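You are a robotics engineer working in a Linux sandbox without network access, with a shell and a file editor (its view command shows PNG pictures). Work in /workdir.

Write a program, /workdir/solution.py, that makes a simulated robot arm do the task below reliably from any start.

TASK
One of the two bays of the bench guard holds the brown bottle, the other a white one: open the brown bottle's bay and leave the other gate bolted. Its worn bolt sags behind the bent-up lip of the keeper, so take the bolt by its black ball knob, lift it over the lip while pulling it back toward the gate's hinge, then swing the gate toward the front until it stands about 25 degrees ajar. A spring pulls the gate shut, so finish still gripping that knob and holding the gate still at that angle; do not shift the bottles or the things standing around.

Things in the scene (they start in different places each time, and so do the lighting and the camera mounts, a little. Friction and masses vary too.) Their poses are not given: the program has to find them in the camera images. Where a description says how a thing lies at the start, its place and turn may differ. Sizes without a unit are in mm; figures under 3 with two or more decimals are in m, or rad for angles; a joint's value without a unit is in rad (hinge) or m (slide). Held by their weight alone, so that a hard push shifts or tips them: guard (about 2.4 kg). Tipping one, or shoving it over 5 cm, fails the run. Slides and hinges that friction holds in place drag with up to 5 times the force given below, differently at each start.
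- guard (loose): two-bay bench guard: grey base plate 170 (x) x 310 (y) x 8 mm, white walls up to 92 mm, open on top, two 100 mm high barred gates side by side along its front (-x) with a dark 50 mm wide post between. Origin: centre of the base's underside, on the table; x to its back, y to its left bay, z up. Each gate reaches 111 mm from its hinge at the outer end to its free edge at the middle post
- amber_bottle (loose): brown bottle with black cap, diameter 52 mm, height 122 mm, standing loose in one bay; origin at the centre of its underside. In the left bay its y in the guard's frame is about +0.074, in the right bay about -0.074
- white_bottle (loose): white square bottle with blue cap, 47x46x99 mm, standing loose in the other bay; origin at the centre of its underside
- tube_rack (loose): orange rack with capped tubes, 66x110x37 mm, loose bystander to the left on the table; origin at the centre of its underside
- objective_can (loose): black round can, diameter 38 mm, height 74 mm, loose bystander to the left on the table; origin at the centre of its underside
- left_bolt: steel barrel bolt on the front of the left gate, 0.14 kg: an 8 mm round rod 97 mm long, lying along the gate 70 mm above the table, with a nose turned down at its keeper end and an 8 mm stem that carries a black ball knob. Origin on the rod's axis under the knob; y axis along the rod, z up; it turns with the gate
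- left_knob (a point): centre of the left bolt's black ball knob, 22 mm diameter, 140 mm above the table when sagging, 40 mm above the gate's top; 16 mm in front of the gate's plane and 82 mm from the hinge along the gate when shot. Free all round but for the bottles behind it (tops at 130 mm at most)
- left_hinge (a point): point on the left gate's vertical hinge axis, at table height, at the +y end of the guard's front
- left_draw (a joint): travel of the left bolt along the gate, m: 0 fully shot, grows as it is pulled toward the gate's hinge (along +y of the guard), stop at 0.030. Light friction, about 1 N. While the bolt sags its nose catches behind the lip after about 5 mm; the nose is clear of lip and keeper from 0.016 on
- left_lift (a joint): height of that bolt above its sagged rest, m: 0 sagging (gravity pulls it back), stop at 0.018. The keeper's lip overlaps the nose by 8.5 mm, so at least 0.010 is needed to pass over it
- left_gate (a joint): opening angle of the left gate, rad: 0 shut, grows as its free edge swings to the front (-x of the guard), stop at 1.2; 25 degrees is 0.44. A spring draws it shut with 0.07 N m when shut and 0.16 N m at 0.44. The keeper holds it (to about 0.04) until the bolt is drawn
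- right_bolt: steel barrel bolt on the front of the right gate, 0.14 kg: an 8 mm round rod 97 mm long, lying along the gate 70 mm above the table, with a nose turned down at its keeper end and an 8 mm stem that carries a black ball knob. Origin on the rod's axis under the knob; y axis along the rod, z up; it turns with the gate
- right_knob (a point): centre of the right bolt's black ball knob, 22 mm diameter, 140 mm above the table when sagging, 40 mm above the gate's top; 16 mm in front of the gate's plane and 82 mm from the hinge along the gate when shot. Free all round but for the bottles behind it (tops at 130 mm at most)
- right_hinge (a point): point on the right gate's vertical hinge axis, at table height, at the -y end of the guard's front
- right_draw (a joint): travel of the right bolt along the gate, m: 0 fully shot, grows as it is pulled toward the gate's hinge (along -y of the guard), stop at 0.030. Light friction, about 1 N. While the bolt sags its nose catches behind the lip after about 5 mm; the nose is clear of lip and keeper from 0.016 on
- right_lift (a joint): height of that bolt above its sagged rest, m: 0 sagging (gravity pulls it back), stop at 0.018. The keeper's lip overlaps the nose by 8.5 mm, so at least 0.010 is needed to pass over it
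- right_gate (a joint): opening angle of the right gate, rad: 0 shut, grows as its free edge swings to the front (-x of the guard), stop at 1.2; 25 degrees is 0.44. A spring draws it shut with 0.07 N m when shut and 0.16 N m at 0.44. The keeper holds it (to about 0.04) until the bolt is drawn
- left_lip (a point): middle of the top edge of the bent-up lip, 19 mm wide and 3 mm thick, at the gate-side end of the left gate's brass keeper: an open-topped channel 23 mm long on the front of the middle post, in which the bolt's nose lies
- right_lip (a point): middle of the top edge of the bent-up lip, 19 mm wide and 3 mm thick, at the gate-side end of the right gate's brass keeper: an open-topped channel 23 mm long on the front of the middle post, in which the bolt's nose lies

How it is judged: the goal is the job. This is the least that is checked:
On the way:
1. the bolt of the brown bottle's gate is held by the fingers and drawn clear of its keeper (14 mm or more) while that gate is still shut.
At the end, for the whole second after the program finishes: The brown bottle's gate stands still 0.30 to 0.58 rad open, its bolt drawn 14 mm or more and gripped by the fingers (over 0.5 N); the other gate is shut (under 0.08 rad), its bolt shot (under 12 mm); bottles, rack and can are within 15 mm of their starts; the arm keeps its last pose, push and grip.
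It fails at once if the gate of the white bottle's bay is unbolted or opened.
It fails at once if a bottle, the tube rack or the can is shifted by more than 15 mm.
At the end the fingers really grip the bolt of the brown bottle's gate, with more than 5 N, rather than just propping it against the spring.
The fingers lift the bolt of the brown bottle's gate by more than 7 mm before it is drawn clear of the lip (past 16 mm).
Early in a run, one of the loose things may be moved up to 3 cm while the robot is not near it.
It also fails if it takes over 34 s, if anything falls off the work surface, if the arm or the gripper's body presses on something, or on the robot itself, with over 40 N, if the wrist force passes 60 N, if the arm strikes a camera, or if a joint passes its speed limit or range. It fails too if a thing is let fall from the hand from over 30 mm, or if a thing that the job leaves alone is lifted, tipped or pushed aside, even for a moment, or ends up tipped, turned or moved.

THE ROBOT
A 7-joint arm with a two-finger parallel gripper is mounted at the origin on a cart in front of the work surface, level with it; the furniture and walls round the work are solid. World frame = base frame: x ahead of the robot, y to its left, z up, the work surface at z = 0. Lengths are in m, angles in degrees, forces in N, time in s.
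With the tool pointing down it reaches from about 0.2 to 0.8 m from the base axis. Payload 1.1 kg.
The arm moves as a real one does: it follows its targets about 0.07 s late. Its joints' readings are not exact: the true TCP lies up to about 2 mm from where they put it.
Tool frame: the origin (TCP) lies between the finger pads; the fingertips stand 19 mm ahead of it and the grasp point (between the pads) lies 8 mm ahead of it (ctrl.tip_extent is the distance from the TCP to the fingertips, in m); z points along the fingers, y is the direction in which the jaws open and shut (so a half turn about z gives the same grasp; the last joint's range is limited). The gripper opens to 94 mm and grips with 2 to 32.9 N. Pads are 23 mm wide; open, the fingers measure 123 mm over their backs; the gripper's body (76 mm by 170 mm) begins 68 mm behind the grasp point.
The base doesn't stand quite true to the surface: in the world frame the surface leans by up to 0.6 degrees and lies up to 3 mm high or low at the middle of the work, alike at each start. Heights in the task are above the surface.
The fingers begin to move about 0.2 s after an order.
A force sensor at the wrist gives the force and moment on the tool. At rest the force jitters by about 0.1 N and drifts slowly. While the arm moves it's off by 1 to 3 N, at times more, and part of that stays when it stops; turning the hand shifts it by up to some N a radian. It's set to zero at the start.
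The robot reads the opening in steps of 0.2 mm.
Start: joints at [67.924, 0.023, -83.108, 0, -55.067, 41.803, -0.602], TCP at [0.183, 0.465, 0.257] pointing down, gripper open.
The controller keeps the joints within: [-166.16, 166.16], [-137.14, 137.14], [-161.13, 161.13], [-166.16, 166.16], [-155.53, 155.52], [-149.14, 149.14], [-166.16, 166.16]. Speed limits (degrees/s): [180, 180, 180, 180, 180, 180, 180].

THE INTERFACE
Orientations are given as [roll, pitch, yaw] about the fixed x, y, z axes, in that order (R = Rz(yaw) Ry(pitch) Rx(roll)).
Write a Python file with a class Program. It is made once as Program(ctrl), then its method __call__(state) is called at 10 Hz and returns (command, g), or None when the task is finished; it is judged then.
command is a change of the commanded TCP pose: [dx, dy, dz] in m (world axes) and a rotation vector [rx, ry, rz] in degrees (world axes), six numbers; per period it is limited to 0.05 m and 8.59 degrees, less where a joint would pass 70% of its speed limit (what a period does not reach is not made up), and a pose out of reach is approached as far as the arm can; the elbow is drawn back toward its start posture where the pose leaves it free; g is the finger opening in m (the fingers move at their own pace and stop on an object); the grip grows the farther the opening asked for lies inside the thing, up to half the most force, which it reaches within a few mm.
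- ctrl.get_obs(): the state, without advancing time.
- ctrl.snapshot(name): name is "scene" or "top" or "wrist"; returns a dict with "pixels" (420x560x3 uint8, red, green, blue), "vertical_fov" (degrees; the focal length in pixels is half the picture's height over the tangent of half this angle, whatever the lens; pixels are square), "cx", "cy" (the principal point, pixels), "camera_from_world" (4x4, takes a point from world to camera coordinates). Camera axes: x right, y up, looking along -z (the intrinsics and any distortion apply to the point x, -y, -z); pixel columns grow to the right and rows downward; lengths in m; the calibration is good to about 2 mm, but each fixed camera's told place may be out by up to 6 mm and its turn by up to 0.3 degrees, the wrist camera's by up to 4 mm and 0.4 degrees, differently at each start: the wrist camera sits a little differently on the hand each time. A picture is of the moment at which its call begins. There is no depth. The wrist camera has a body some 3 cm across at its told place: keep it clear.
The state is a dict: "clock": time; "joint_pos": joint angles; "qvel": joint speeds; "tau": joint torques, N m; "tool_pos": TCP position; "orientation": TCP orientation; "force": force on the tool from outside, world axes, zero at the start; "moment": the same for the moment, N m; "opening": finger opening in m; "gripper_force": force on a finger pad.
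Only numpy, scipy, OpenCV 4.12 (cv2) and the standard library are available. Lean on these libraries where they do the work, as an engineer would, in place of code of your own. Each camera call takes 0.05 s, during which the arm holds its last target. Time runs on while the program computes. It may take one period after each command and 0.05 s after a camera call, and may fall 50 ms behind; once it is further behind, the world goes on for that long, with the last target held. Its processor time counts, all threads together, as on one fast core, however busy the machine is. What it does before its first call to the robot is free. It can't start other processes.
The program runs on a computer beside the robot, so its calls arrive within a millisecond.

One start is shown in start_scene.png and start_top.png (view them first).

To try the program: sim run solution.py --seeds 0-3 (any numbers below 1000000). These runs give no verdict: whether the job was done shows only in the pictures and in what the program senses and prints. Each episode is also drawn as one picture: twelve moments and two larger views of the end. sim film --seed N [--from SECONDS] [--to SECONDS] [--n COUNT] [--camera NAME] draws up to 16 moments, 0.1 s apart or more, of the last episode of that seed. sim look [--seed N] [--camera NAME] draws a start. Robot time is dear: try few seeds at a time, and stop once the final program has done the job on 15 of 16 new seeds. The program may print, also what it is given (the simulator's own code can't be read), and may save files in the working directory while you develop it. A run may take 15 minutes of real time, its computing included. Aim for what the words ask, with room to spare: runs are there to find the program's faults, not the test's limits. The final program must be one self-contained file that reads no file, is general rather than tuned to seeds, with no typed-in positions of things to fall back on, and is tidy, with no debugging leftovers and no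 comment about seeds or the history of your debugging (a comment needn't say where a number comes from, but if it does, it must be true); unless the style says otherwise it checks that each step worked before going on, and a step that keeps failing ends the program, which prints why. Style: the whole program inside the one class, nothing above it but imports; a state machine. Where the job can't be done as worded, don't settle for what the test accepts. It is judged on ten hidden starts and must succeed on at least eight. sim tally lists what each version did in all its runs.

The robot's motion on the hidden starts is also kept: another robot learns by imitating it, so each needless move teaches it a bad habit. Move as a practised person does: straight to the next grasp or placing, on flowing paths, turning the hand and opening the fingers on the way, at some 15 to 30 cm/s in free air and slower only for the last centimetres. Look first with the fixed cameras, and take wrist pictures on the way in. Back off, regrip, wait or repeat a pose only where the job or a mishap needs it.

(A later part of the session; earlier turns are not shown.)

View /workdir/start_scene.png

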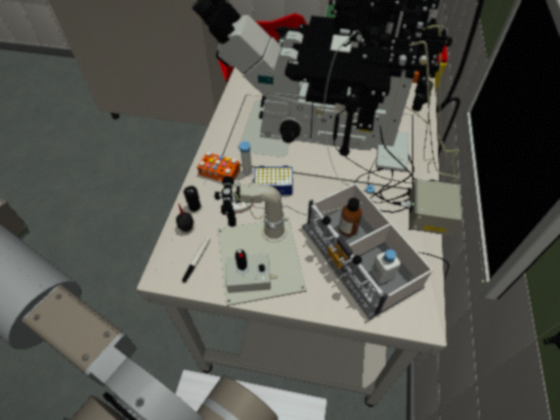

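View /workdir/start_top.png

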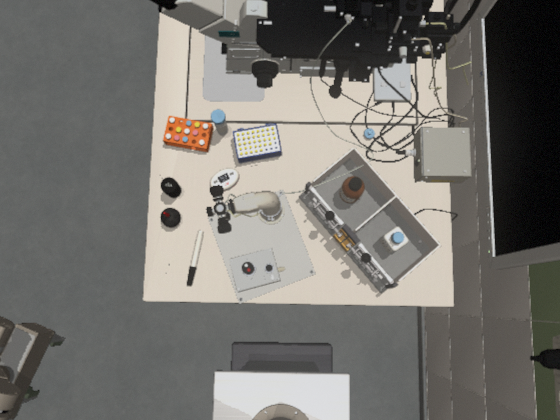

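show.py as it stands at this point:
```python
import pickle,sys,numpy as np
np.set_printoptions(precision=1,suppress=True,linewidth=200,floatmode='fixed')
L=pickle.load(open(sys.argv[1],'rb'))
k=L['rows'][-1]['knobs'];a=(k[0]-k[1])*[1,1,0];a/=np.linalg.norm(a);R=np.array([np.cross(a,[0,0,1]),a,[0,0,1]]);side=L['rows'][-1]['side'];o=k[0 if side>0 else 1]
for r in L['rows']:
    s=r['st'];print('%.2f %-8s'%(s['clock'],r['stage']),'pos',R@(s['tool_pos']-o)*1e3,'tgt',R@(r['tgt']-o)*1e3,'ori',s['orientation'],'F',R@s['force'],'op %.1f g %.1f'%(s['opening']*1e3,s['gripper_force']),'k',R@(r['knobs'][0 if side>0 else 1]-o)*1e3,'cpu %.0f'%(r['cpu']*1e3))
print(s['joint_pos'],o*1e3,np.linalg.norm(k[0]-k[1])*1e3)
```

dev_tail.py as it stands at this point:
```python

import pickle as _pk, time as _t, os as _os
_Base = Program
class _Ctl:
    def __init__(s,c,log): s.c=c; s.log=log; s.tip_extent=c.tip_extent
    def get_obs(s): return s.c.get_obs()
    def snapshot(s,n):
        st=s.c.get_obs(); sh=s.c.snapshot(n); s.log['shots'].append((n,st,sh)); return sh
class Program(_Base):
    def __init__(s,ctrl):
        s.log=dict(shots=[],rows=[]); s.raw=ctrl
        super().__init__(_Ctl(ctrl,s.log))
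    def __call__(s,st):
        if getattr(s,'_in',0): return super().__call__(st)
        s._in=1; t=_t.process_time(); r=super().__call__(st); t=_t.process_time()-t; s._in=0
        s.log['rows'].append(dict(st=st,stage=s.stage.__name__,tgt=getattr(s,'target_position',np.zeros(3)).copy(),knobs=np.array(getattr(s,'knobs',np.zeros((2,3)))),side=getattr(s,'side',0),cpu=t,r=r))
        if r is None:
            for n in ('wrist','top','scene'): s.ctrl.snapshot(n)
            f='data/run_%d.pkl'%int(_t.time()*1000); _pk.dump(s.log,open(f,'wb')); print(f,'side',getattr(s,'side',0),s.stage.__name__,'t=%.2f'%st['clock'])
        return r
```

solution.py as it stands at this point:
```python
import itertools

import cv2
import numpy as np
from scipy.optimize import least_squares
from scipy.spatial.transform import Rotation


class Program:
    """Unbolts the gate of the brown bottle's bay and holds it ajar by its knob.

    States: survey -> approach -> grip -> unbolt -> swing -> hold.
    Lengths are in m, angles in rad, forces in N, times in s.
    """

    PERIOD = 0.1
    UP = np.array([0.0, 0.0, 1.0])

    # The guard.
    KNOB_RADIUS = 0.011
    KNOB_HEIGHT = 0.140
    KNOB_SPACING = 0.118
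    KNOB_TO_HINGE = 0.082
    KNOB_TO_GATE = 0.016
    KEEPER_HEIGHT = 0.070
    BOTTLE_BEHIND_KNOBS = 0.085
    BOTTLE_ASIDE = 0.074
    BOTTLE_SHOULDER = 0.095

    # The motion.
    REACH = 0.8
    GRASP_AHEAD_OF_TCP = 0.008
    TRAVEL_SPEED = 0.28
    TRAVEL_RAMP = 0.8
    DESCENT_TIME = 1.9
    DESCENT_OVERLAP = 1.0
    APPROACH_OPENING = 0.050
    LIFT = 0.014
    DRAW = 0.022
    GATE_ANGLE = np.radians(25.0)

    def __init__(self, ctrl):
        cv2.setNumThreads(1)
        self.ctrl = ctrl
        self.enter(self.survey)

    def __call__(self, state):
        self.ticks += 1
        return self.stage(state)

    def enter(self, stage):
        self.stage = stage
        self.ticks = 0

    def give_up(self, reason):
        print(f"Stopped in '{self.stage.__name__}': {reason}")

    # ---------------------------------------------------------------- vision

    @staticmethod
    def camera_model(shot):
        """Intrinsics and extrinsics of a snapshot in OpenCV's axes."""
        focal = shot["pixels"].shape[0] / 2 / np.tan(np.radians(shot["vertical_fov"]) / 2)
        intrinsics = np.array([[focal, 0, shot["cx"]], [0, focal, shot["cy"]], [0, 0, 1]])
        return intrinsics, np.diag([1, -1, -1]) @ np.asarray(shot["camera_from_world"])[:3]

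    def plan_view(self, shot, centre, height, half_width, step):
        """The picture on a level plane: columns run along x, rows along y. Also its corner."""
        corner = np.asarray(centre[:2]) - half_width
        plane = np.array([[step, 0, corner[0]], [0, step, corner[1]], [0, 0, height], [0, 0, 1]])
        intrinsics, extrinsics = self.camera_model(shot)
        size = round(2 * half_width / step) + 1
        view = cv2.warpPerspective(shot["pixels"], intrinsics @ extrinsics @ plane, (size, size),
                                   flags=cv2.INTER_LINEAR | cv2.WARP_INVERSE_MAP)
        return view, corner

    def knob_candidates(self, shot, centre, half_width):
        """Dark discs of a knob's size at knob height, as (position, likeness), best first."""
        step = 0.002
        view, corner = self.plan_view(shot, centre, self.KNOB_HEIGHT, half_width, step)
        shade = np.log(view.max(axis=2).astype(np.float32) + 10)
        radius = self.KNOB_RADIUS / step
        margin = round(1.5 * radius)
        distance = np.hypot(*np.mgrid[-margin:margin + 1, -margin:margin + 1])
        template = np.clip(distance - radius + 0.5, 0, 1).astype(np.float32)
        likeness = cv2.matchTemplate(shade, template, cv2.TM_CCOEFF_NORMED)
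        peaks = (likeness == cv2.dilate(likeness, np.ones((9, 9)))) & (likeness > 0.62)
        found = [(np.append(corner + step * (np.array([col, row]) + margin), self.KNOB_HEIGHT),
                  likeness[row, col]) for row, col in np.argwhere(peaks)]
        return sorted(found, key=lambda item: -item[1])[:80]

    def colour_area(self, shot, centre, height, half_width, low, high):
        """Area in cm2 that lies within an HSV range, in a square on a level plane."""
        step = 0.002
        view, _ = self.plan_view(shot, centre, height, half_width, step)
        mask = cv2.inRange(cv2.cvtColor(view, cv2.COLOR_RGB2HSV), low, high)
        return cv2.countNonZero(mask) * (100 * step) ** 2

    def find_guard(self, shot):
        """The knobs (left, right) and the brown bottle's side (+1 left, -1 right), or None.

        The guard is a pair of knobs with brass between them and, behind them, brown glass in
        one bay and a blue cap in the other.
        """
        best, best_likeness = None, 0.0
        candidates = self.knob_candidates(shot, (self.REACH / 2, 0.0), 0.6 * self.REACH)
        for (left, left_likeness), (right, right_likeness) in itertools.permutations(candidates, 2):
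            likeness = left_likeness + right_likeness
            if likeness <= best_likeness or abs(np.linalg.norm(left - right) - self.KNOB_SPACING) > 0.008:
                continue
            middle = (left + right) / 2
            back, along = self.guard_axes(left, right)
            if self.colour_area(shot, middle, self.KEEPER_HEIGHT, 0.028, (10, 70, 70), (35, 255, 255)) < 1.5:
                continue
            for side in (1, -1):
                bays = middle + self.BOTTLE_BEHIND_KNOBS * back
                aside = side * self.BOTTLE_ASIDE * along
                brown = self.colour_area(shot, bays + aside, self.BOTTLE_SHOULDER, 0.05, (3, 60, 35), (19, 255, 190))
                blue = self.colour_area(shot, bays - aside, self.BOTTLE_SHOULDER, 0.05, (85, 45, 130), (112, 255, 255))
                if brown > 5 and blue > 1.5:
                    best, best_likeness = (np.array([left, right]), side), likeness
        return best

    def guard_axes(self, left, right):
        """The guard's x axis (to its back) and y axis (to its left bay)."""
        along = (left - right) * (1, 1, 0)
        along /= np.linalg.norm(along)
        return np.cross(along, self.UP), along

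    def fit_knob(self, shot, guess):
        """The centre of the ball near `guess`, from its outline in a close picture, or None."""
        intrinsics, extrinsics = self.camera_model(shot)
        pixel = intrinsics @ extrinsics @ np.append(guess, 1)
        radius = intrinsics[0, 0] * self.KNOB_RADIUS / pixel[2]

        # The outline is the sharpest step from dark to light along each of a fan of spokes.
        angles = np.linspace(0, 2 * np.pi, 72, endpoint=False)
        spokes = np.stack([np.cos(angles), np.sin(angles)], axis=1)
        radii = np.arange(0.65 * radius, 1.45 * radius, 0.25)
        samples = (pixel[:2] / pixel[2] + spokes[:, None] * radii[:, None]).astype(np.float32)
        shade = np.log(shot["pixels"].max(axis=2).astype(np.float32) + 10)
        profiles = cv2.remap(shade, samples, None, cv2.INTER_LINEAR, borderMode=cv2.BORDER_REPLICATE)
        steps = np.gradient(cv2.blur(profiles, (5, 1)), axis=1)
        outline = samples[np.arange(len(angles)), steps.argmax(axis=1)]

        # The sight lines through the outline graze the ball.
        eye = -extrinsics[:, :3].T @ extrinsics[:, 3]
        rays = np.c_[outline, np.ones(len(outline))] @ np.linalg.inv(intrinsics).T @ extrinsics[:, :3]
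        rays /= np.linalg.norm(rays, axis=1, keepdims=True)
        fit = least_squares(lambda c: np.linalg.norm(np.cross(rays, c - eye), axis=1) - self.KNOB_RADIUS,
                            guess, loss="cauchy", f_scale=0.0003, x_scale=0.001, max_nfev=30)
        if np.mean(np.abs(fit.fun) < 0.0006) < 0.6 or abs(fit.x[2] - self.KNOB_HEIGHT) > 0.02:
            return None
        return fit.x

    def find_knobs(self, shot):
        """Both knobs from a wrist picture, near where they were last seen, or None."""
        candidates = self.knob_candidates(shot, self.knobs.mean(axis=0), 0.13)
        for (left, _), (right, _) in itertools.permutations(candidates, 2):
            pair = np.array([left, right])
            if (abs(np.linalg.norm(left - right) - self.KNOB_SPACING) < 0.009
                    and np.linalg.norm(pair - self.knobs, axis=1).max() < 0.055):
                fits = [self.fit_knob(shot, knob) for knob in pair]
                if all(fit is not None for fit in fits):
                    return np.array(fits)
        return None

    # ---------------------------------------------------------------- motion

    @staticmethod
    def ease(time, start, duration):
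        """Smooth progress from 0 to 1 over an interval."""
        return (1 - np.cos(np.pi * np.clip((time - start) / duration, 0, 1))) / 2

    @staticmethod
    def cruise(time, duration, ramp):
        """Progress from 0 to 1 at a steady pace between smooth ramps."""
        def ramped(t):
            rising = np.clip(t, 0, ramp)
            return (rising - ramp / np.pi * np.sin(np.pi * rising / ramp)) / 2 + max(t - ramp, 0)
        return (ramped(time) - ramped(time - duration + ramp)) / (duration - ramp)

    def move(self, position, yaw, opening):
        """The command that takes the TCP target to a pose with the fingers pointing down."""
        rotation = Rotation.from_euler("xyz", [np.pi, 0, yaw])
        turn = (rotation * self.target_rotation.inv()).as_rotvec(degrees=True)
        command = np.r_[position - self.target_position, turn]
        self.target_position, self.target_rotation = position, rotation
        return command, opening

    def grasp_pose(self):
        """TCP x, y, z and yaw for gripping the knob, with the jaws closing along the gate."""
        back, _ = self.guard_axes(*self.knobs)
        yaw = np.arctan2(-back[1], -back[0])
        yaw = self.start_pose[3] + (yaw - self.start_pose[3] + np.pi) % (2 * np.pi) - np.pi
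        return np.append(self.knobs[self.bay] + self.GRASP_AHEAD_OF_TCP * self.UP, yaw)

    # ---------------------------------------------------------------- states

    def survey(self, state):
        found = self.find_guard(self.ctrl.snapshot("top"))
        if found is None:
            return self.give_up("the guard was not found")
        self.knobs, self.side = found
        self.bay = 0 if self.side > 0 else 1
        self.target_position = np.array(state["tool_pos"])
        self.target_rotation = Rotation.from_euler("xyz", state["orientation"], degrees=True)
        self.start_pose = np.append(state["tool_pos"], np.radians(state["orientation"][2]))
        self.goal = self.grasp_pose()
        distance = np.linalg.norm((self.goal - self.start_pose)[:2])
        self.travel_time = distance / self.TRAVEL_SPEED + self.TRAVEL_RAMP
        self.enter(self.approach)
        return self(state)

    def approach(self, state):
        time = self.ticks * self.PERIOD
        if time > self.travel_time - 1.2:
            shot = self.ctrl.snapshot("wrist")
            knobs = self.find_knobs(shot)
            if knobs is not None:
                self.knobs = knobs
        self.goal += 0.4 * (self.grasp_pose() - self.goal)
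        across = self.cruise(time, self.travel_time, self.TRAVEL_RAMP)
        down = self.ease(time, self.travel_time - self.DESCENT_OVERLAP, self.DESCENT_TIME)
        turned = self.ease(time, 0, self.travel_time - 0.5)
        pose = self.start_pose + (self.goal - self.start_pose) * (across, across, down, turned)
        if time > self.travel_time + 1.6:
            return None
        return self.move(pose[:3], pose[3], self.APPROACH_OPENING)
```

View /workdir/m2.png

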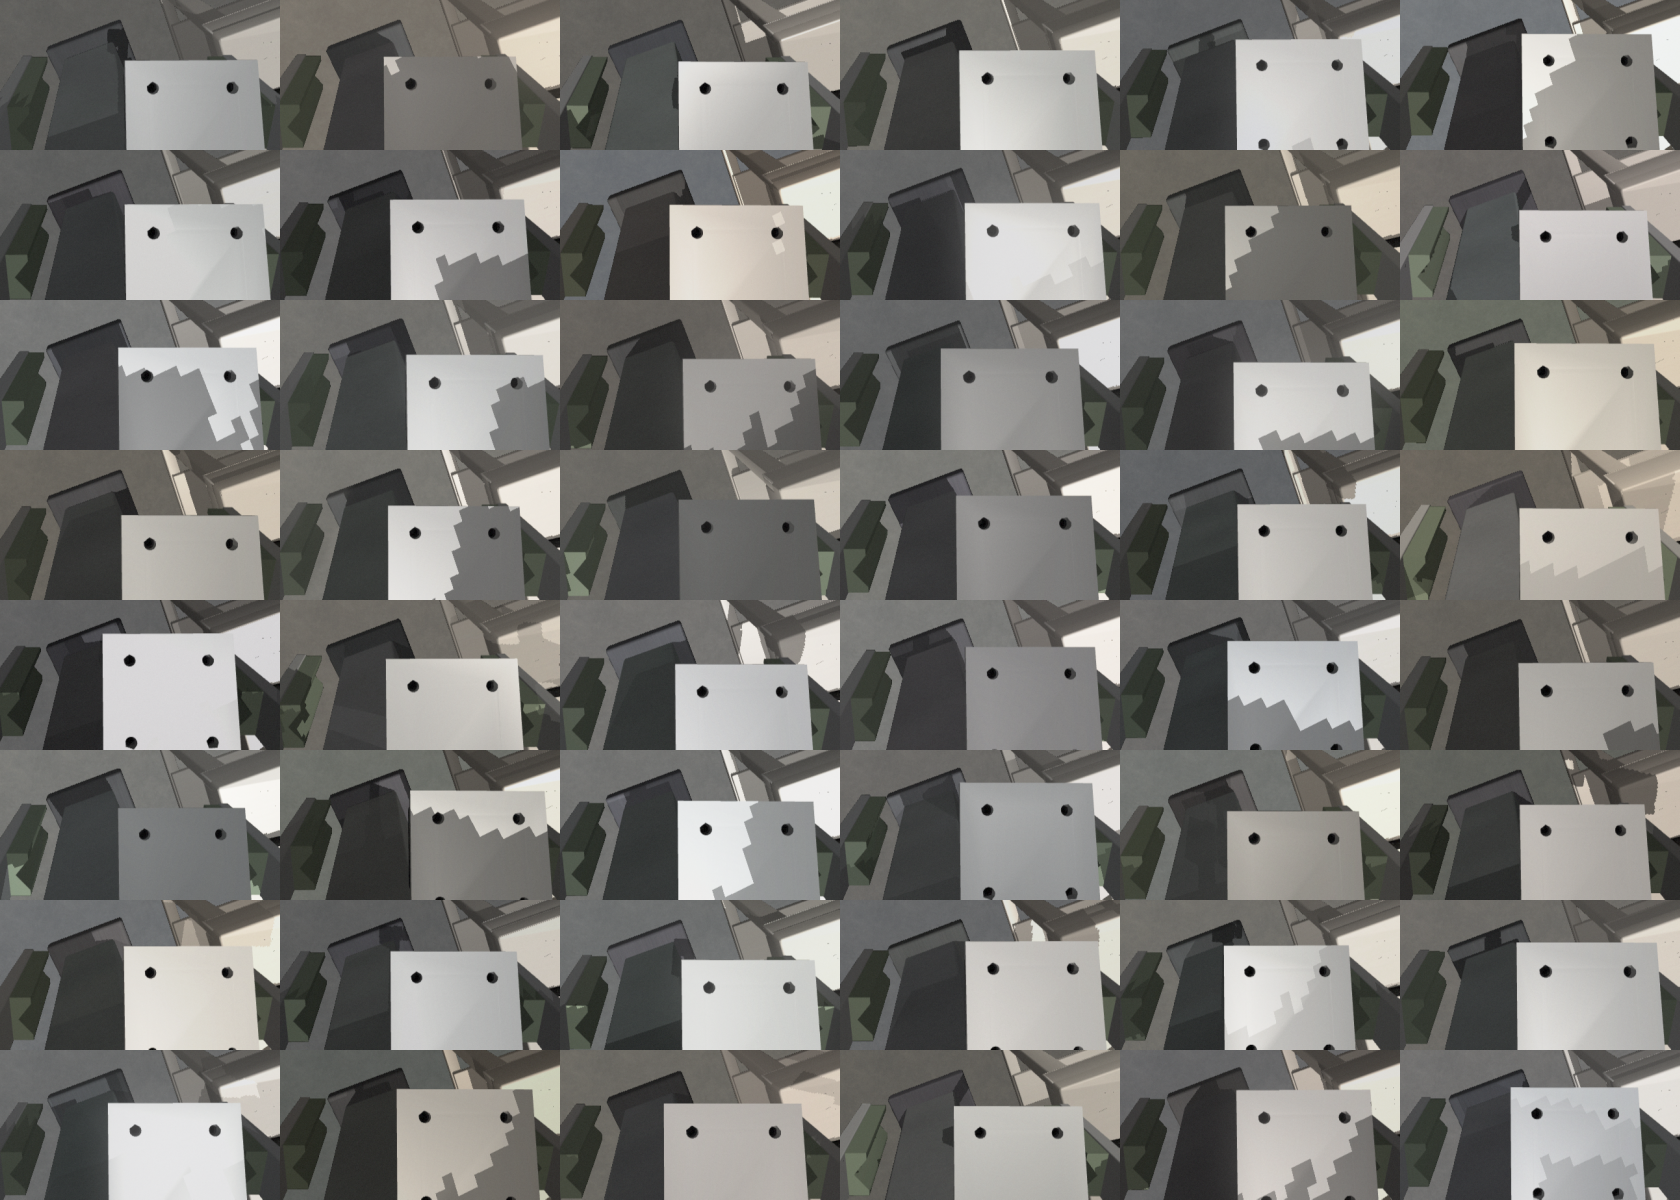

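```bash
cd /workdir; cat > t_holes.py <<'E'
import cv2,numpy as np,itertools
from scipy.ndimage import center_of_mass
np.set_printoptions(precision=2,suppress=True,linewidth=160)
def discs(img,radius,thr):
    shade=np.log(img.max(2).astype('f4')+10);m=round(1.5*radius)
    d=np.hypot(*np.mgrid[-m:m+1,-m:m+1]);t=np.clip(d-radius+.5,0,1).astype('f4')
    l=cv2.matchTemplate(shade,t,cv2.TM_CCOEFF_NORMED)
    out=[]
    for r,c in np.argwhere((l==cv2.dilate(l,np.ones((9,9))))&(l>thr)):
        if 0<r<l.shape[0]-1 and 0<c<l.shape[1]-1:
            f=lambda a,b,c:(a-c)/(2*(a-2*b+c))
            out.append((c+m+f(*l[r,c-1:c+2]),r+m+f(*l[r-1:r+2,c]),l[r,c]))
    return np.array(out)
H=[];Fg=[]
ref=cv2.imread('looks/wrist_3.png')
def edge(i):
    g=cv2.GaussianBlur(np.log(i.max(2).astype('f4')+10),(0,0),1);return np.hypot(cv2.Sobel(g,-1,1,0),cv2.Sobel(g,-1,0,1))
t=edge(ref)[258:300,150:207]
for s in range(48):
    im=cv2.imread(f'looks/wrist_{s}.png');d=discs(im,8.5,.62)
    d=d[(d[:,1]>260)&(d[:,1]<360)&(d[:,0]>300)];d=d[np.argsort(d[:,0])]
    l=cv2.matchTemplate(edge(im)[243:315,135:222],t,cv2.TM_CCOEFF_NORMED);_,mx,_,p=cv2.minMaxLoc(l)
    print(s,d.ravel(),p,round(mx,2));H.append(d[:2,:2].ravel());Fg.append(p)
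H=np.array(H);Fg=np.array(Fg)
print(H.mean(0),H.std(0),np.ptp(H,axis=0),(H[:,2]-H[:,0]).std(),Fg.mean(0),Fg.std(0))
X=np.c_[H[:,0],(H[:,1]+H[:,3])/2,H[:,2]-H[:,0],np.ones(48)]
for k in (0,1):
    c=np.linalg.lstsq(X,Fg[:,k],rcond=None)[0];print(c,(X@c-Fg[:,k]).std())
np.savez('holes.npz',H=H,F=Fg)
al=[cv2.imread(f'looks/wrist_{s}.png')[243+y-10:243+y+130,135+x-20:135+x+90].astype('f4') for s,(x,y) in enumerate(Fg)]
cv2.imwrite('m.png',cv2.resize(np.mean(al,0)*2.2,None,fx=6,fy=6,interpolation=cv2.INTER_NEAREST))
E
python3 t_holes.py
```

View /workdir/m.png

```text
0 [364.35 325.32   0.91 486.55 324.68   0.86] (18, 20) 0.67
1 [330.92 319.05   0.95 452.57 318.81   0.88] (8, 18) 0.79
2 [352.91 326.     0.94 471.78 326.32   0.92] (18, 20) 0.6
3 [356.28 310.72   0.93 481.   310.43   0.87] (15, 15) 1.0
4 [347.75 290.4    0.96 463.59 289.92   0.95] (17, 9) 0.8
5 [358.24 283.13   0.93 477.74 283.28   0.87] (19, 5) 0.74
6 [365.52 317.78   0.92 492.8  317.21   0.88] (17, 17) 0.79
7 [341.6  308.95   0.94 464.8  308.49   0.89] (12, 15) 0.79
8 [340.37 317.04   0.95 462.99 317.44   0.9 ] (12, 16) 0.78
9 [364.57 314.4    0.95 488.49 314.24   0.94] (20, 14) 0.73
10 [331.15 315.76   0.9  447.01 315.3    0.8 ] (10, 17) 0.81
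11 [353.68 323.27   0.92 470.99 323.59   0.9 ] (20, 20) 0.58
12 [355.18 307.07   0.92 482.71 307.11   0.88] (14, 13) 0.89
13 [367.54 317.65   0.94 492.77 317.75   0.84] (20, 15) 0.76
14 [360.76 322.81   0.96 482.38 322.76   0.91] (18, 18) 0.82
15 [328.2  308.36   0.95 454.55 308.23   0.92] (4, 15) 0.75
16 [347.3  329.14   0.96 471.99 329.37   0.93] (13, 21) 0.88
17 [349.72 300.66   0.93 477.97 301.16   0.89] (12, 10) 0.7
18 [359.78 334.17   0.93 485.38 334.6    0.85] (16, 22) 0.82
19 [337.52 317.64   0.93 457.99 317.82   0.84] (11, 15) 0.82
20 [355.09 308.81   0.93 479.19 308.51   0.77] (15, 15) 0.94
21 [350.93 302.92   0.94 475.34 302.8    0.86] (16, 11) 0.8
22 [351.31 314.29   0.93 469.69 313.95   0.9 ] (18, 16) 0.85
23 [357.19 323.7    0.93 464.89 270.85   0.66 484.89 323.89   0.86] (16, 18) 0.5
24 [329.05 283.12   0.96 449.51 282.72   0.92] (7, 5) 0.73
25 [334.38 322.3    0.93 455.55 321.9    0.9 ] (10, 17) 0.59
26 [348.86 330.99   0.94 470.16 331.27   0.87] (13, 22) 0.86
27 [363.95 302.93   0.92 483.06 302.85   0.84] (22, 12) 0.66
28 [336.07 294.17   0.95 455.84 294.28   0.9 ] (11, 7) 0.72
29 [355.05 329.87   0.94 479.04 329.08   0.87] (16, 21) 0.86
30 [351.85 319.7    0.91 468.66 319.28   0.82] (17, 17) 0.72
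31 [372.62 295.03   0.92 496.61 295.57   0.89] (23, 9) 0.69
32 [353.9  311.81   0.95 478.62 311.96   0.87] (13, 14) 0.93
33 [355.95 282.     0.95 477.88 282.41   0.88] (15, 4) 0.69
34 [336.08 326.03   0.94 457.31 326.03   0.87] (12, 20) 0.8
35 [354.01 313.91   0.92 468.75 313.24   0.89] (19, 17) 0.75
36 [361.07 301.76   0.94 479.02 301.5    0.88] (20, 11) 0.73
37 [339.75 309.09   0.93 455.92 309.19   0.9  458.38 260.16   0.64] (15, 13) 0.84
38 [359.   324.63   0.97 481.73 325.     0.95] (17, 19) 0.82
39 [365.1  295.64   0.93 487.21 295.31   0.88] (20, 10) 0.82
40 [329.22 299.75   0.93 384.93 340.62   0.68 444.36 299.39   0.88] (10, 13) 0.73
41 [353.31 299.64   0.94 482.2  299.81   0.87] (14, 11) 0.77
42 [337.91 313.82   0.97 459.89 313.44   0.95] (11, 15) 0.79
43 [351.99 292.95   0.95 476.85 293.37   0.87] (15, 7) 0.78
44 [332.75 315.97   0.94 459.27 315.97   0.87] (7, 18) 0.73
45 [345.5  317.14   0.92 463.82 317.34   0.9 ] (17, 16) 0.66
46 [351.46 294.17   0.96 474.84 293.74   0.91] (14, 8) 0.84
47 [340.12 287.71   0.93 353.94 359.93   0.62 457.65 287.8    0.88] (15, 7) 0.73
[349.73 310.48 467.83 311.68] [11.51 13.56 24.02 16.37] [ 44.41  52.17 142.66  89.08] 18.329682934090147 [14.83 14.33] [4.08 4.74]
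[  0.33  -0.    -0.05 -95.27] 1.7826378540505163
[ -0.     0.33   0.09 -97.04] 1.7275596132520314
[ WARN:0@2.255] global loadsave.cpp:1063 imwrite_ Unsupported depth image for selected encoder is fallbacked to CV_8U.
```

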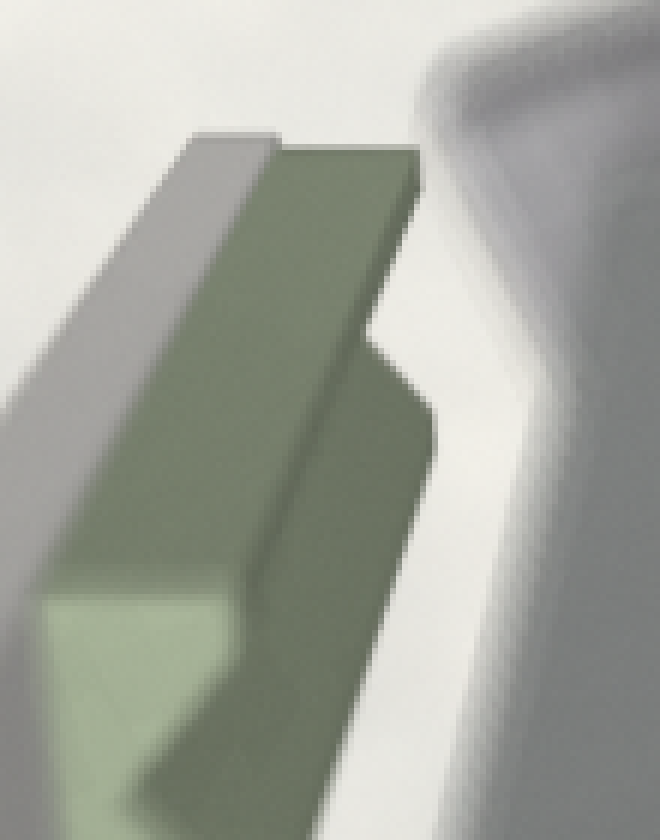

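```bash
cd /workdir; cat >> t_holes.py <<'E'
import pickle,glob
from scipy.spatial.transform import Rotation as Ro
from solution import Program
np.set_printoptions(precision=4)
d=pickle.load(open(sorted(glob.glob('data/p0*'))[0],'rb'));K,E=Program.camera_model(d['wrist']);st=d['state']
T=np.eye(4);T[:3,:3]=Ro.from_euler('xyz',st['orientation'],degrees=True).as_matrix();T[:3,3]=st['tool_pos']
ET=E@T;print(ET)
for y in(.047,-.047):
    p=K@ET@[-.0115,y,.019,1];print(p[:2]/p[2],p[2])
ok=np.abs(H[:,2]-H[:,0]-122)<10;m=H[ok].mean(0).reshape(2,2);print(m,H[ok].std(0),(H[ok,2]-H[ok,0]).std())
for h in m:
    c=np.linalg.inv(K)@[*h,1]*.053;print(ET[:,:3].T@(c-ET[:,3]))
off=[]
for h in H[ok]:
    h=h.reshape(2,2);z=.053*(m[1,0]-m[0,0])/(h[1,0]-h[0,0]);off.append(np.linalg.inv(K)@[*h.mean(0),1]*z-np.linalg.inv(K)@[*m.mean(0),1]*.053)
off=np.array(off)*1e3;print(off.std(0),off.min(0),off.max(0),np.linalg.norm(off,axis=1).round(1))
E
python3 t_holes.py | tail -18
```

```text
44 [332.75 315.97   0.94 459.27 315.97   0.87] (7, 18) 0.73
45 [345.5  317.14   0.92 463.82 317.34   0.9 ] (17, 16) 0.66
46 [351.46 294.17   0.96 474.84 293.74   0.91] (14, 8) 0.84
47 [340.12 287.71   0.93 353.94 359.93   0.62 457.65 287.8    0.88] (15, 7) 0.73
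[349.73 310.48 467.83 311.68] [11.51 13.56 24.02 16.37] [ 44.41  52.17 142.66  89.08] 18.329682934090147 [14.83 14.33] [4.08 4.74]
[  0.33  -0.    -0.05 -95.27] 1.7826378540505163
[ -0.     0.33   0.09 -97.04] 1.7275596132520314
[[-0.0009 -1.     -0.0007  0.0172]
 [ 0.959  -0.0006 -0.2834  0.0353]
 [ 0.2834 -0.0009  0.959   0.1499]]
[197.4132 265.3112] 0.1647760996813539
[443.5655 265.4449] 0.1648589273160234
[[350.2285 310.9336]
 [472.2671 310.8674]] [11.331  13.3385 12.4283 13.328 ] 3.510503953473505
[-0.0501  0.0081 -0.0862]
[-0.0501 -0.0069 -0.0862]
[1.3683 1.6696 1.5358] [-2.9253 -3.5168 -2.8158] [2.5611 2.569  3.3716] [2.4 2.6 2.7 1.3 3.5 3.6 2.6 1.3 1.5 1.8 3.7 3.1 2.5 2.3 2.  3.5 2.3 3.1 3.  1.9 1.1 1.6 1.9 4.2 2.4 2.6 2.5 2.7 2.3 2.9 3.4 1.2 3.6 2.6 3.7 2.6 2.8 1.9 2.6
 3.4 1.5 2.7 3.  2.1 2.3]
[ WARN:0@1.950] global loadsave.cpp:1063 imwrite_ Unsupported depth image for selected encoder is fallbacked to CV_8U.
```

```bash
cd /workdir; cat > solution.py <<'E'
import itertools

import cv2
import numpy as np
from scipy.optimize import least_squares
from scipy.spatial.transform import Rotation


class Program:
    """Unbolts the gate of the brown bottle's bay and holds it ajar by its knob.

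    States: survey -> approach -> grip -> lift -> draw -> swing -> hold.
    After a mishap, back_off lets go of the knob and the approach starts afresh.
    Lengths are in m, angles in rad, forces in N, times in s.
    """

    PERIOD = 0.1
    UP = np.array([0.0, 0.0, 1.0])

    # The guard.
    KNOB_RADIUS = 0.011
    KNOB_HEIGHT = 0.140
    KNOB_SPACING = 0.118
    KNOB_TO_HINGE = 0.082
    KNOB_TO_GATE = 0.016
    GATE_HEIGHT = 0.100
    KEEPER_HEIGHT = 0.070
    BOTTLE_BEHIND_KNOBS = 0.085
    BOTTLE_ASIDE = 0.074
    BOTTLE_SHOULDER = 0.095

    # Colours, as HSV ranges.
    BRASS = ((10, 70, 70), (35, 255, 255))
    BROWN = ((3, 60, 35), (19, 255, 190))
    BLUE = ((85, 45, 130), (112, 255, 255))

    # The robot. The holes are those of the hand's bracket that the wrist camera always sees,
    # in the tool frame, left and right in the picture.
    REACH = 0.8
    BRACKET_HOLES = np.array([[-0.0515, 0.0075, -0.0862], [-0.0515, -0.0075, -0.0862]])
    BRACKET_HOLE_RADIUS = 0.00105

    # The approach.
    TRAVEL_SPEED = 0.28
    TRAVEL_RAMP = 0.8
    DESCENT_TIME = 1.4
    LOOK_DISTANCES = (0.09, 0.05, 0.02)
    LOOK_HEIGHT = 0.11
    APPROACH_OPENING = 0.050
    KNOB_AHEAD_OF_TCP = 0.006
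    # The jaws aim a little toward the hinge and the front, the two ways a shot bolt can give.
    AIM_TO_HINGE = 0.0015
    AIM_TO_FRONT = 0.0010

    # The work on the bolt.
    LIFT, LIFT_TIME = 0.014, 0.6
    DRAW, DRAW_TIME = 0.023, 0.8
    GATE_ANGLE, SWING_TIME = np.radians(25.0), 1.1
    FIRM_GRIP = 8.0
    JAM_FORCE = 14.0
    ATTEMPTS = 3

    def __init__(self, ctrl):
        cv2.setNumThreads(1)
        self.ctrl = ctrl
        self.time = 0.0
        self.began = {}
        self.attempt = 1
        self.camera_shift = None
        self.enter(self.survey)

    def __call__(self, state):
        self.time += self.PERIOD
        return self.stage(state)

    def enter(self, stage):
        self.stage = stage
        self.began[stage] = self.time - self.PERIOD

    def proceed(self, stage, state):
        """Enter a state and let it give this period's command."""
        self.enter(stage)
        return stage(state)

    def time_in(self, stage):
        """Motion time since a state was entered, 0 if it has not been."""
        return self.time - self.began.get(stage, self.time)

    def give_up(self, reason):
        print(f"Stopped in '{self.stage.__name__}': {reason}")

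    # ---------------------------------------------------------------- vision

    @staticmethod
    def camera_model(shot):
        """Intrinsics and extrinsics of a snapshot in OpenCV's axes."""
        focal = shot["pixels"].shape[0] / 2 / np.tan(np.radians(shot["vertical_fov"]) / 2)
        intrinsics = np.array([[focal, 0, shot["cx"]], [0, focal, shot["cy"]], [0, 0, 1]])
        return intrinsics, np.diag([1, -1, -1]) @ np.asarray(shot["camera_from_world"])[:3]

    @staticmethod
    def shade(image):
        """Log brightness, in which an edge is as strong in shadow as in light."""
        return np.log(image.max(axis=2).astype(np.float32) + 10)

    def dark_discs(self, image, radius):
        """Dark discs of a given radius in pixels, as (column and row, likeness), best first."""
        margin = round(1.5 * radius)
        distance = np.hypot(*np.mgrid[-margin:margin + 1, -margin:margin + 1])
        template = np.clip(distance - radius + 0.5, 0, 1).astype(np.float32)
        likeness = cv2.matchTemplate(self.shade(image), template, cv2.TM_CCOEFF_NORMED)
        peaks = (likeness == cv2.dilate(likeness, np.ones((9, 9)))) & (likeness > 0.62)
        discs = []
        for row, col in np.argwhere(peaks[1:-1, 1:-1]) + 1:
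            around = np.array([likeness[row, col - 1:col + 2], likeness[row - 1:row + 2, col]])
            vertex = around @ (-0.5, 0, 0.5) / (around @ (-1, 2, -1) + 1e-9)
            discs.append((vertex + (col, row) + margin, likeness[row, col]))
        return sorted(discs, key=lambda disc: -disc[1])

    def plan_view(self, shot, centre, height, half_width, step):
        """A square of the picture laid on a level plane; columns run along x, rows along y."""
        x, y = np.asarray(centre[:2]) - half_width
        plane = np.array([[step, 0, x], [0, step, y], [0, 0, height], [0, 0, 1]])
        intrinsics, extrinsics = self.camera_model(shot)
        size = round(2 * half_width / step) + 1
        return cv2.warpPerspective(shot["pixels"], intrinsics @ extrinsics @ plane, (size, size),
                                   flags=cv2.INTER_LINEAR | cv2.WARP_INVERSE_MAP,
                                   borderMode=cv2.BORDER_REPLICATE)

    def knob_candidates(self, shot, centre, half_width):
        """Dark discs of a knob's size at knob height, as (position, likeness), best first."""
        step = 0.002
        view = self.plan_view(shot, centre, self.KNOB_HEIGHT, half_width, step)
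        return [(np.append(step * pixel + centre[:2] - half_width, self.KNOB_HEIGHT), likeness)
                for pixel, likeness in self.dark_discs(view, self.KNOB_RADIUS / step)]

    def colour_area(self, shot, centre, height, half_width, colour):
        """Area in cm2 that has a colour, within a square on a level plane."""
        step = 0.002
        view = self.plan_view(shot, centre, height, half_width, step)
        mask = cv2.inRange(cv2.cvtColor(view, cv2.COLOR_RGB2HSV), *colour)
        return cv2.countNonZero(mask) * (100 * step) ** 2

    def find_guard(self, shot):
        """The wanted knob, its side (+1 left, -1 right) and the guard's yaw, or None.

        The guard is a pair of knobs with brass between them and, behind them, brown glass in
        one bay and a blue cap in the other.
        """
        candidates = self.knob_candidates(shot, (self.REACH / 2, 0.0), 0.6 * self.REACH)
        pairs = sorted(itertools.permutations(candidates[:40], 2), key=lambda p: -p[0][1] - p[1][1])
        for (left, _), (right, _) in pairs:
            middle, span = (left + right) / 2, left - right
            if (abs(np.linalg.norm(span) - self.KNOB_SPACING) > 0.008
                    or self.colour_area(shot, middle, self.KEEPER_HEIGHT, 0.028, self.BRASS) < 2):
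                continue
            yaw = np.arctan2(-span[0], span[1])
            for side, knob in ((1, left), (-1, right)):
                own, other = (middle + self.turned((self.BOTTLE_BEHIND_KNOBS, y, 0), yaw)
                              for y in (side * self.BOTTLE_ASIDE, -side * self.BOTTLE_ASIDE))
                if (self.colour_area(shot, own, self.BOTTLE_SHOULDER, 0.05, self.BROWN) > 4
                        and self.colour_area(shot, other, self.BOTTLE_SHOULDER, 0.05, self.BLUE) > 1.5):
                    return knob, side, yaw
        return None

    def find_camera_shift(self, shot, state):
        """The wrist camera's mounting error in its own axes, from the bracket's holes, or None."""
        intrinsics, extrinsics = self.camera_model(shot)
        holes = self.tool_rotation(state).apply(self.BRACKET_HOLES) + state["tool_pos"]
        holes = holes @ extrinsics[:, :3].T + extrinsics[:, 3]
        told = holes.mean(axis=0)
        spacing = np.linalg.norm(holes[1] - holes[0])
        discs = self.dark_discs(shot["pixels"], intrinsics[0, 0] * self.BRACKET_HOLE_RADIUS / told[2])
        rays = [np.linalg.solve(intrinsics, np.append(pixel, 1)) for pixel, _ in discs[:12]]
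        for left, right in itertools.permutations(rays, 2):
            width, slant, _ = right - left
            if abs(slant) < 0.02 * width:
                shift = (left + right) / 2 * spacing / width - told
                if np.linalg.norm(shift) < 0.008:
                    return shift
        return None

    def wrist_picture(self, state):
        """A wrist snapshot whose pose is corrected for the camera's mounting error."""
        shot = dict(self.ctrl.snapshot("wrist"))
        if self.camera_shift is None:
            self.camera_shift = self.find_camera_shift(shot, state)
        if self.camera_shift is not None:
            shot["camera_from_world"] = np.array(shot["camera_from_world"])
            shot["camera_from_world"][:3, 3] += self.camera_shift * (1, -1, -1)
        return shot

    def fit_knob(self, shot, guess):
        """The centre of the ball near `guess`, from its outline in a close picture, or None."""
        intrinsics, extrinsics = self.camera_model(shot)
        pixel = intrinsics @ extrinsics @ np.append(guess, 1)
        radius = intrinsics[0, 0] * self.KNOB_RADIUS / pixel[2]

        # The outline is the sharpest step from dark to light along each of a fan of spokes.
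        angles = np.linspace(0, 2 * np.pi, 72, endpoint=False)
        spokes = np.stack([np.cos(angles), np.sin(angles)], axis=1)
        radii = np.arange(0.75 * radius, 1.35 * radius, 0.25)
        samples = (pixel[:2] / pixel[2] + spokes[:, None] * radii[:, None]).astype(np.float32)
        brightness = shot["pixels"].max(axis=2).astype(np.float32)
        profiles = cv2.remap(brightness, samples, None, cv2.INTER_LINEAR, borderMode=cv2.BORDER_REPLICATE)
        steps = np.gradient(np.sqrt(cv2.blur(profiles, (5, 1))), axis=1)
        outline = samples[np.arange(len(angles)), steps.argmax(axis=1)]

        # The sight lines through the outline graze the ball.
        eye = -extrinsics[:, :3].T @ extrinsics[:, 3]
        rays = np.c_[outline, np.ones(len(outline))] @ np.linalg.inv(intrinsics).T @ extrinsics[:, :3]
        rays /= np.linalg.norm(rays, axis=1, keepdims=True)
        fit = least_squares(lambda c: np.linalg.norm(np.cross(rays, c - eye), axis=1) - self.KNOB_RADIUS,
                            guess, loss="cauchy", f_scale=0.0003, x_scale=0.001, max_nfev=30)
        if np.mean(np.abs(fit.fun) < 0.0005) < 0.6 or abs(fit.x[2] - self.KNOB_HEIGHT) > 0.015:
            return None
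        return fit.x

    def fit_yaw(self, shot):
        """The guard's yaw from the long edges of the gate in a close picture."""
        view = self.plan_view(shot, self.knob, self.GATE_HEIGHT, 0.08, 0.0007)
        lines = cv2.createLineSegmentDetector().detect(cv2.cvtColor(view, cv2.COLOR_RGB2GRAY))[0]
        if lines is None:
            return self.yaw
        dx, dy = (lines[:, 0, 2:] - lines[:, 0, :2]).T
        offsets = (np.arctan2(dy, dx) - self.yaw) % np.pi - np.pi / 2
        weights = np.hypot(dx, dy) * (np.abs(offsets) < np.radians(20))
        agree = np.abs(offsets[:, None] - offsets) < np.radians(1.5)
        weights = weights * agree[np.argmax(agree @ weights)]
        return self.yaw + np.average(offsets, weights=weights) if weights.sum() > len(view) else self.yaw

    def look_at_knob(self, state):
        """Update the knob's place and the guard's yaw from a wrist picture."""
        shot = self.wrist_picture(state)
        for guess, _ in self.knob_candidates(shot, self.knob, 0.066)[:3]:
            knob = self.fit_knob(shot, guess)
            if knob is not None:
                self.knob, self.knob_seen = knob, True
                self.yaw = self.fit_yaw(shot)
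                return

    # ---------------------------------------------------------------- motion

    @staticmethod
    def turned(vector, yaw):
        return Rotation.from_euler("z", yaw).apply(vector)

    @staticmethod
    def tool_rotation(state):
        return Rotation.from_euler("xyz", state["orientation"], degrees=True)

    @staticmethod
    def ease(time, duration):
        """Smooth progress from 0 to 1."""
        return (1 - np.cos(np.pi * np.clip(time / duration, 0, 1))) / 2

    @staticmethod
    def cruise(time, duration, ramp):
        """Progress from 0 to 1 at a steady pace between smooth ramps."""
        def ramped(t):
            rising = np.clip(t, 0, ramp)
            return (rising - ramp / np.pi * np.sin(np.pi * rising / ramp)) / 2 + max(t - ramp, 0)
        return (ramped(time) - ramped(time - duration + ramp)) / (duration - ramp)

    def move(self, pose, opening):
        """The command for a pose (x, y, z, yaw) with the fingers pointing down."""
        rotation = Rotation.from_euler("xyz", [np.pi, 0, pose[3]])
        turn = (rotation * self.target_rotation.inv()).as_rotvec(degrees=True)
        command = np.r_[pose[:3] - self.target[:3], turn]
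        self.target, self.target_rotation = pose, rotation
        return command, opening

    def bolt_pose(self, lift, draw, angle):
        """The hand's pose on the knob for a state of bolt and gate; the jaws shut along the bolt."""
        to_hinge = np.array([self.KNOB_TO_GATE, self.side * self.KNOB_TO_HINGE, 0])
        from_hinge = np.array([-self.AIM_TO_FRONT, self.side * draw, lift]) - to_hinge
        gate_yaw = self.yaw - self.side * angle
        position = self.knob + self.turned(to_hinge, self.yaw) + self.turned(from_hinge, gate_yaw)
        # The wrist camera goes over the bay, which keeps the last joint near mid-range.
        hand_yaw = self.target[3] + (gate_yaw - self.target[3]) % (2 * np.pi) - np.pi
        return np.append(position + self.KNOB_AHEAD_OF_TCP * self.UP, hand_yaw)

    def grasp_pose(self):
        return self.bolt_pose(0, self.AIM_TO_HINGE, 0)

    def work_bolt(self):
        """The command for lifting, drawing and swinging, each blending into the next."""
        lift = self.LIFT * self.ease(self.time_in(self.lift), self.LIFT_TIME)
        drawn = self.ease(self.time_in(self.draw), self.DRAW_TIME)
        draw = self.AIM_TO_HINGE + (self.DRAW - self.AIM_TO_HINGE) * drawn
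        angle = self.GATE_ANGLE * self.ease(self.time_in(self.swing), self.SWING_TIME)
        return self.move(self.bolt_pose(lift, draw, angle), 0.0)

    def holds_knob(self, state):
        return state["gripper_force"] > self.FIRM_GRIP and 0.012 < state["opening"] < 0.026

    def trouble(self, state):
        """What is wrong while the bolt is being worked, or None."""
        if not self.holds_knob(state):
            return "the knob slipped from the fingers"
        if np.linalg.norm(state["force"] - self.free_force) > self.JAM_FORCE:
            return "the bolt or the gate is jammed"
        if self.time_in(self.stage) > 3:
            return "the hand did not get there"
        return None

    def begin_approach(self, state):
        self.began.clear()
        self.origin, self.goal = self.target, self.grasp_pose()
        distance = np.linalg.norm((self.goal - self.origin)[:2])
        self.travel_time = max(distance / self.TRAVEL_SPEED, self.TRAVEL_RAMP) + self.TRAVEL_RAMP
        self.looks = list(self.LOOK_DISTANCES)
        self.knob_seen = False
        return self.proceed(self.approach, state)

    def retry(self, reason, state):
        if self.attempt == self.ATTEMPTS:
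            return self.give_up(reason)
        print(f"Trying again after '{self.stage.__name__}': {reason}")
        self.attempt += 1
        self.origin = self.target
        return self.proceed(self.back_off, state)

    # ---------------------------------------------------------------- states

    def survey(self, state):
        """Find the guard and the brown bottle's bay with the fixed cameras."""
        self.target = np.append(state["tool_pos"], np.radians(state["orientation"][2]))
        self.target_rotation = self.tool_rotation(state)
        found = self.find_guard(self.ctrl.snapshot("top")) or self.find_guard(self.ctrl.snapshot("scene"))
        if found:
            self.knob, self.side, self.yaw = found
            return self.begin_approach(state)
        if self.time_in(self.survey) > 1:
            return self.give_up("the guard and its bottles were not found")
        return np.zeros(6), state["opening"]

    def approach(self, state):
        """Fly to the knob and curve down onto it, correcting the aim from wrist pictures."""
        time = self.time_in(self.approach)
        if self.looks and np.linalg.norm((state["tool_pos"] - self.goal[:3])[:2]) < self.looks[0]:
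            self.looks.pop(0)
            self.look_at_knob(state)
        if time > self.travel_time and not self.knob_seen:
            return self.retry("the wrist camera did not find the knob", state)

        self.goal = self.goal + 0.45 * (self.grasp_pose() - self.goal)
        across = self.cruise(time, self.travel_time, self.TRAVEL_RAMP)
        down = self.ease(time - self.travel_time + self.TRAVEL_RAMP, self.DESCENT_TIME)
        turn = self.ease(time, self.travel_time - 0.5)
        if down == 1:
            self.free_force = np.array(state["force"])
            return self.proceed(self.grip, state)
        return self.move(self.origin + (self.goal - self.origin) * (across, across, down, turn),
                         self.APPROACH_OPENING)

    def grip(self, state):
        """Close the fingers on the knob."""
        if self.holds_knob(state):
            self.grip_position = np.array(state["tool_pos"])
            return self.proceed(self.lift, state)
        if self.time_in(self.grip) > 1.5:
            return self.retry("the fingers missed the knob", state)
        return self.move(self.grasp_pose(), 0.0)

    def lift(self, state):
        """Raise the bolt's nose toward the top of the lip."""
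        if reason := self.trouble(state):
            return self.retry(reason, state)
        if state["tool_pos"][2] - self.grip_position[2] > 0.007:
            return self.proceed(self.draw, state)
        return self.work_bolt()

    def draw(self, state):
        """Pull the bolt over the lip, toward the hinge."""
        if reason := self.trouble(state):
            return self.retry(reason, state)
        if self.side * self.turned(state["tool_pos"] - self.knob, -self.yaw)[1] > self.DRAW - 0.004:
            return self.proceed(self.swing, state)
        return self.work_bolt()

    def swing(self, state):
        """Carry the knob round the hinge, the hand turning with the gate."""
        if reason := self.trouble(state):
            return self.retry(reason, state)
        if self.time_in(self.swing) > self.SWING_TIME:
            return self.proceed(self.hold, state)
        return self.work_bolt()

    def hold(self, state):
        """Finish, still gripping, once the hand has come to rest with the gate ajar."""
        if reason := self.trouble(state):
            return self.retry(reason, state)
        if np.linalg.norm(state["tool_pos"] - self.target[:3]) < 0.003 and np.abs(state["qvel"]).max() < 1:
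            return None
        return self.work_bolt()

    def back_off(self, state):
        """Put the bolt back if it is held, let go and rise to where the knob can be seen."""
        time = self.time_in(self.back_off)
        rest = self.grasp_pose() if self.lift in self.began else self.origin
        put_back_time = 1.0 if self.lift in self.began else 0.0
        if time < put_back_time:
            return self.move(self.origin + (rest - self.origin) * self.ease(time, put_back_time), 0.0)
        risen = self.ease(time - put_back_time - 0.4, 1.0)
        if risen == 1:
            return self.begin_approach(state)
        above = self.grasp_pose() + (0, 0, self.LOOK_HEIGHT, 0)
        return self.move(rest + (above - rest) * risen, self.APPROACH_OPENING)
E
sed -i "s/tgt=getattr(s,'target_position',np.zeros(3)).copy(),knobs=np.array(getattr(s,'knobs',np.zeros((2,3))))/tgt=s.target[:3].copy(),knob=np.array(getattr(s,'knob',np.zeros(3))),yaw=getattr(s,'yaw',0),shift=s.camera_shift/" dev_tail.py
cat > show.py <<'E'
import pickle,sys,numpy as np
np.set_printoptions(precision=1,suppress=True,linewidth=200,floatmode='fixed')
L=pickle.load(open(sys.argv[1],'rb'));t0=float(sys.argv[2]) if len(sys.argv)>2 else 2.7
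e=L['rows'][-1];y=e['yaw'];R=np.array([[np.cos(y),np.sin(y),0],[-np.sin(y),np.cos(y),0],[0,0,1]]);o=e['knob']
for r in L['rows']:
    s=r['st']
    if s['clock']>t0: print('%.2f %-8s'%(s['clock'],r['stage']),'pos',R@(s['tool_pos']-o)*1e3,'tgt',R@(r['tgt']-o)*1e3,'ori',s['orientation'],'F',R@s['force'],'op %.1f g %.1f'%(s['opening']*1e3,s['gripper_force']),'k',R@(r['knob']-o)*1e3,'%.1f cpu %.0f'%(np.degrees(r['yaw']),r['cpu']*1e3))
print(s['joint_pos'],o*1e3,e['shift']*1e3,e['side'])
E
cat > t_w.py <<'E'
import pickle,glob,numpy as np,time
from solution import Program
np.set_printoptions(precision=1,suppress=True)
L=pickle.load(open(sorted(glob.glob('data/run*'))[0],'rb'))
class C:
    def snapshot(s,n): return s.sh
c=C();p=Program(c);k,side,yaw=p.find_guard(L['shots'][0][2]);print(k*1e3,side,np.degrees(yaw))
for n,st,sh in L['shots'][1:20]:
    c.sh=sh;p.knob,p.yaw,p.knob_seen,p.camera_shift=k,yaw,False,None
    t=time.time();p.look_at_knob(st);print('%.2f'%st['clock'],p.knob_seen,p.knob*1e3,round(np.degrees(p.yaw),2),p.camera_shift*1e3,round(time.time()-t,3))
for f in glob.glob('data/p0*'):
    d=pickle.load(open(f,'rb'));print(p.find_guard(d['top']),p.find_guard(d['scene']))
E
python3 t_w.py
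```

```text
[ 506.4 -122.4  140. ] 1 -45.87969383779838
1.95 False [ 506.4 -122.4  140. ] -45.88 [ 0.6 -1.9  1.6] 0.017
2.10 False [ 506.4 -122.4  140. ] -45.88 [ 0.6 -1.9  1.6] 0.016
2.25 False [ 506.4 -122.4  140. ] -45.88 [ 0.6 -1.9  1.6] 0.015
2.40 False [ 506.4 -122.4  140. ] -45.88 [ 0.6 -1.9  1.5] 0.015
2.55 False [ 506.4 -122.4  140. ] -45.88 [ 0.6 -1.9  1.5] 0.014
2.70 False [ 506.4 -122.4  140. ] -45.88 [ 0.6 -1.9  1.6] 0.015
2.85 True [ 508.9 -126.6  135. ] -45.38 [ 0.7 -1.9  1.7] 0.03
3.00 True [ 508.7 -125.7  136.2] -45.51 [ 0.6 -1.9  1.6] 0.033
3.15 True [ 508.5 -125.3  135.5] -45.51 [ 0.6 -1.9  1.6] 0.038
3.30 True [ 507.9 -124.6  134. ] -45.91 [ 0.6 -1.9  1.6] 0.027
3.45 True [ 507.9 -124.3  135. ] -45.52 [ 0.6 -1.9  1.6] 0.029
3.60 True [ 507.5 -123.9  134.2] -45.93 [ 0.6 -1.9  1.5] 0.03
3.75 True [ 507.6 -123.8  134.8] -45.93 [ 0.6 -1.9  1.6] 0.031
3.90 True [ 507.5 -123.6  134.6] -45.59 [ 0.6 -1.9  1.5] 0.031
4.05 True [ 507.7 -123.7  135.3] -45.9 [ 0.6 -1.9  1.5] 0.033
4.20 True [ 507.6 -123.5  135.1] -45.83 [ 0.6 -1.9  1.5] 0.034
4.35 False [ 506.4 -122.4  140. ] -45.88 [ 0.6 -1.9  1.5] 0.015
4.50 False [ 506.4 -122.4  140. ] -45.88 [ 0.6 -1.9  1.5] 0.014
4.65 False [ 506.4 -122.4  140. ] -45.88 [ 0.6 -1.9  1.6] 0.013
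(array([ 0.4, -0.2,  0.1]), -1, np.float64(-0.6340617243382147)) (array([ 0.4, -0.2,  0.1]), -1, np.float64(-0.6362767491601686))
(array([ 0.4, -0.2,  0.1]), -1, np.float64(-0.869918112370937)) (array([ 0.4, -0.2,  0.1]), -1, np.float64(-0.866589434211305))
```

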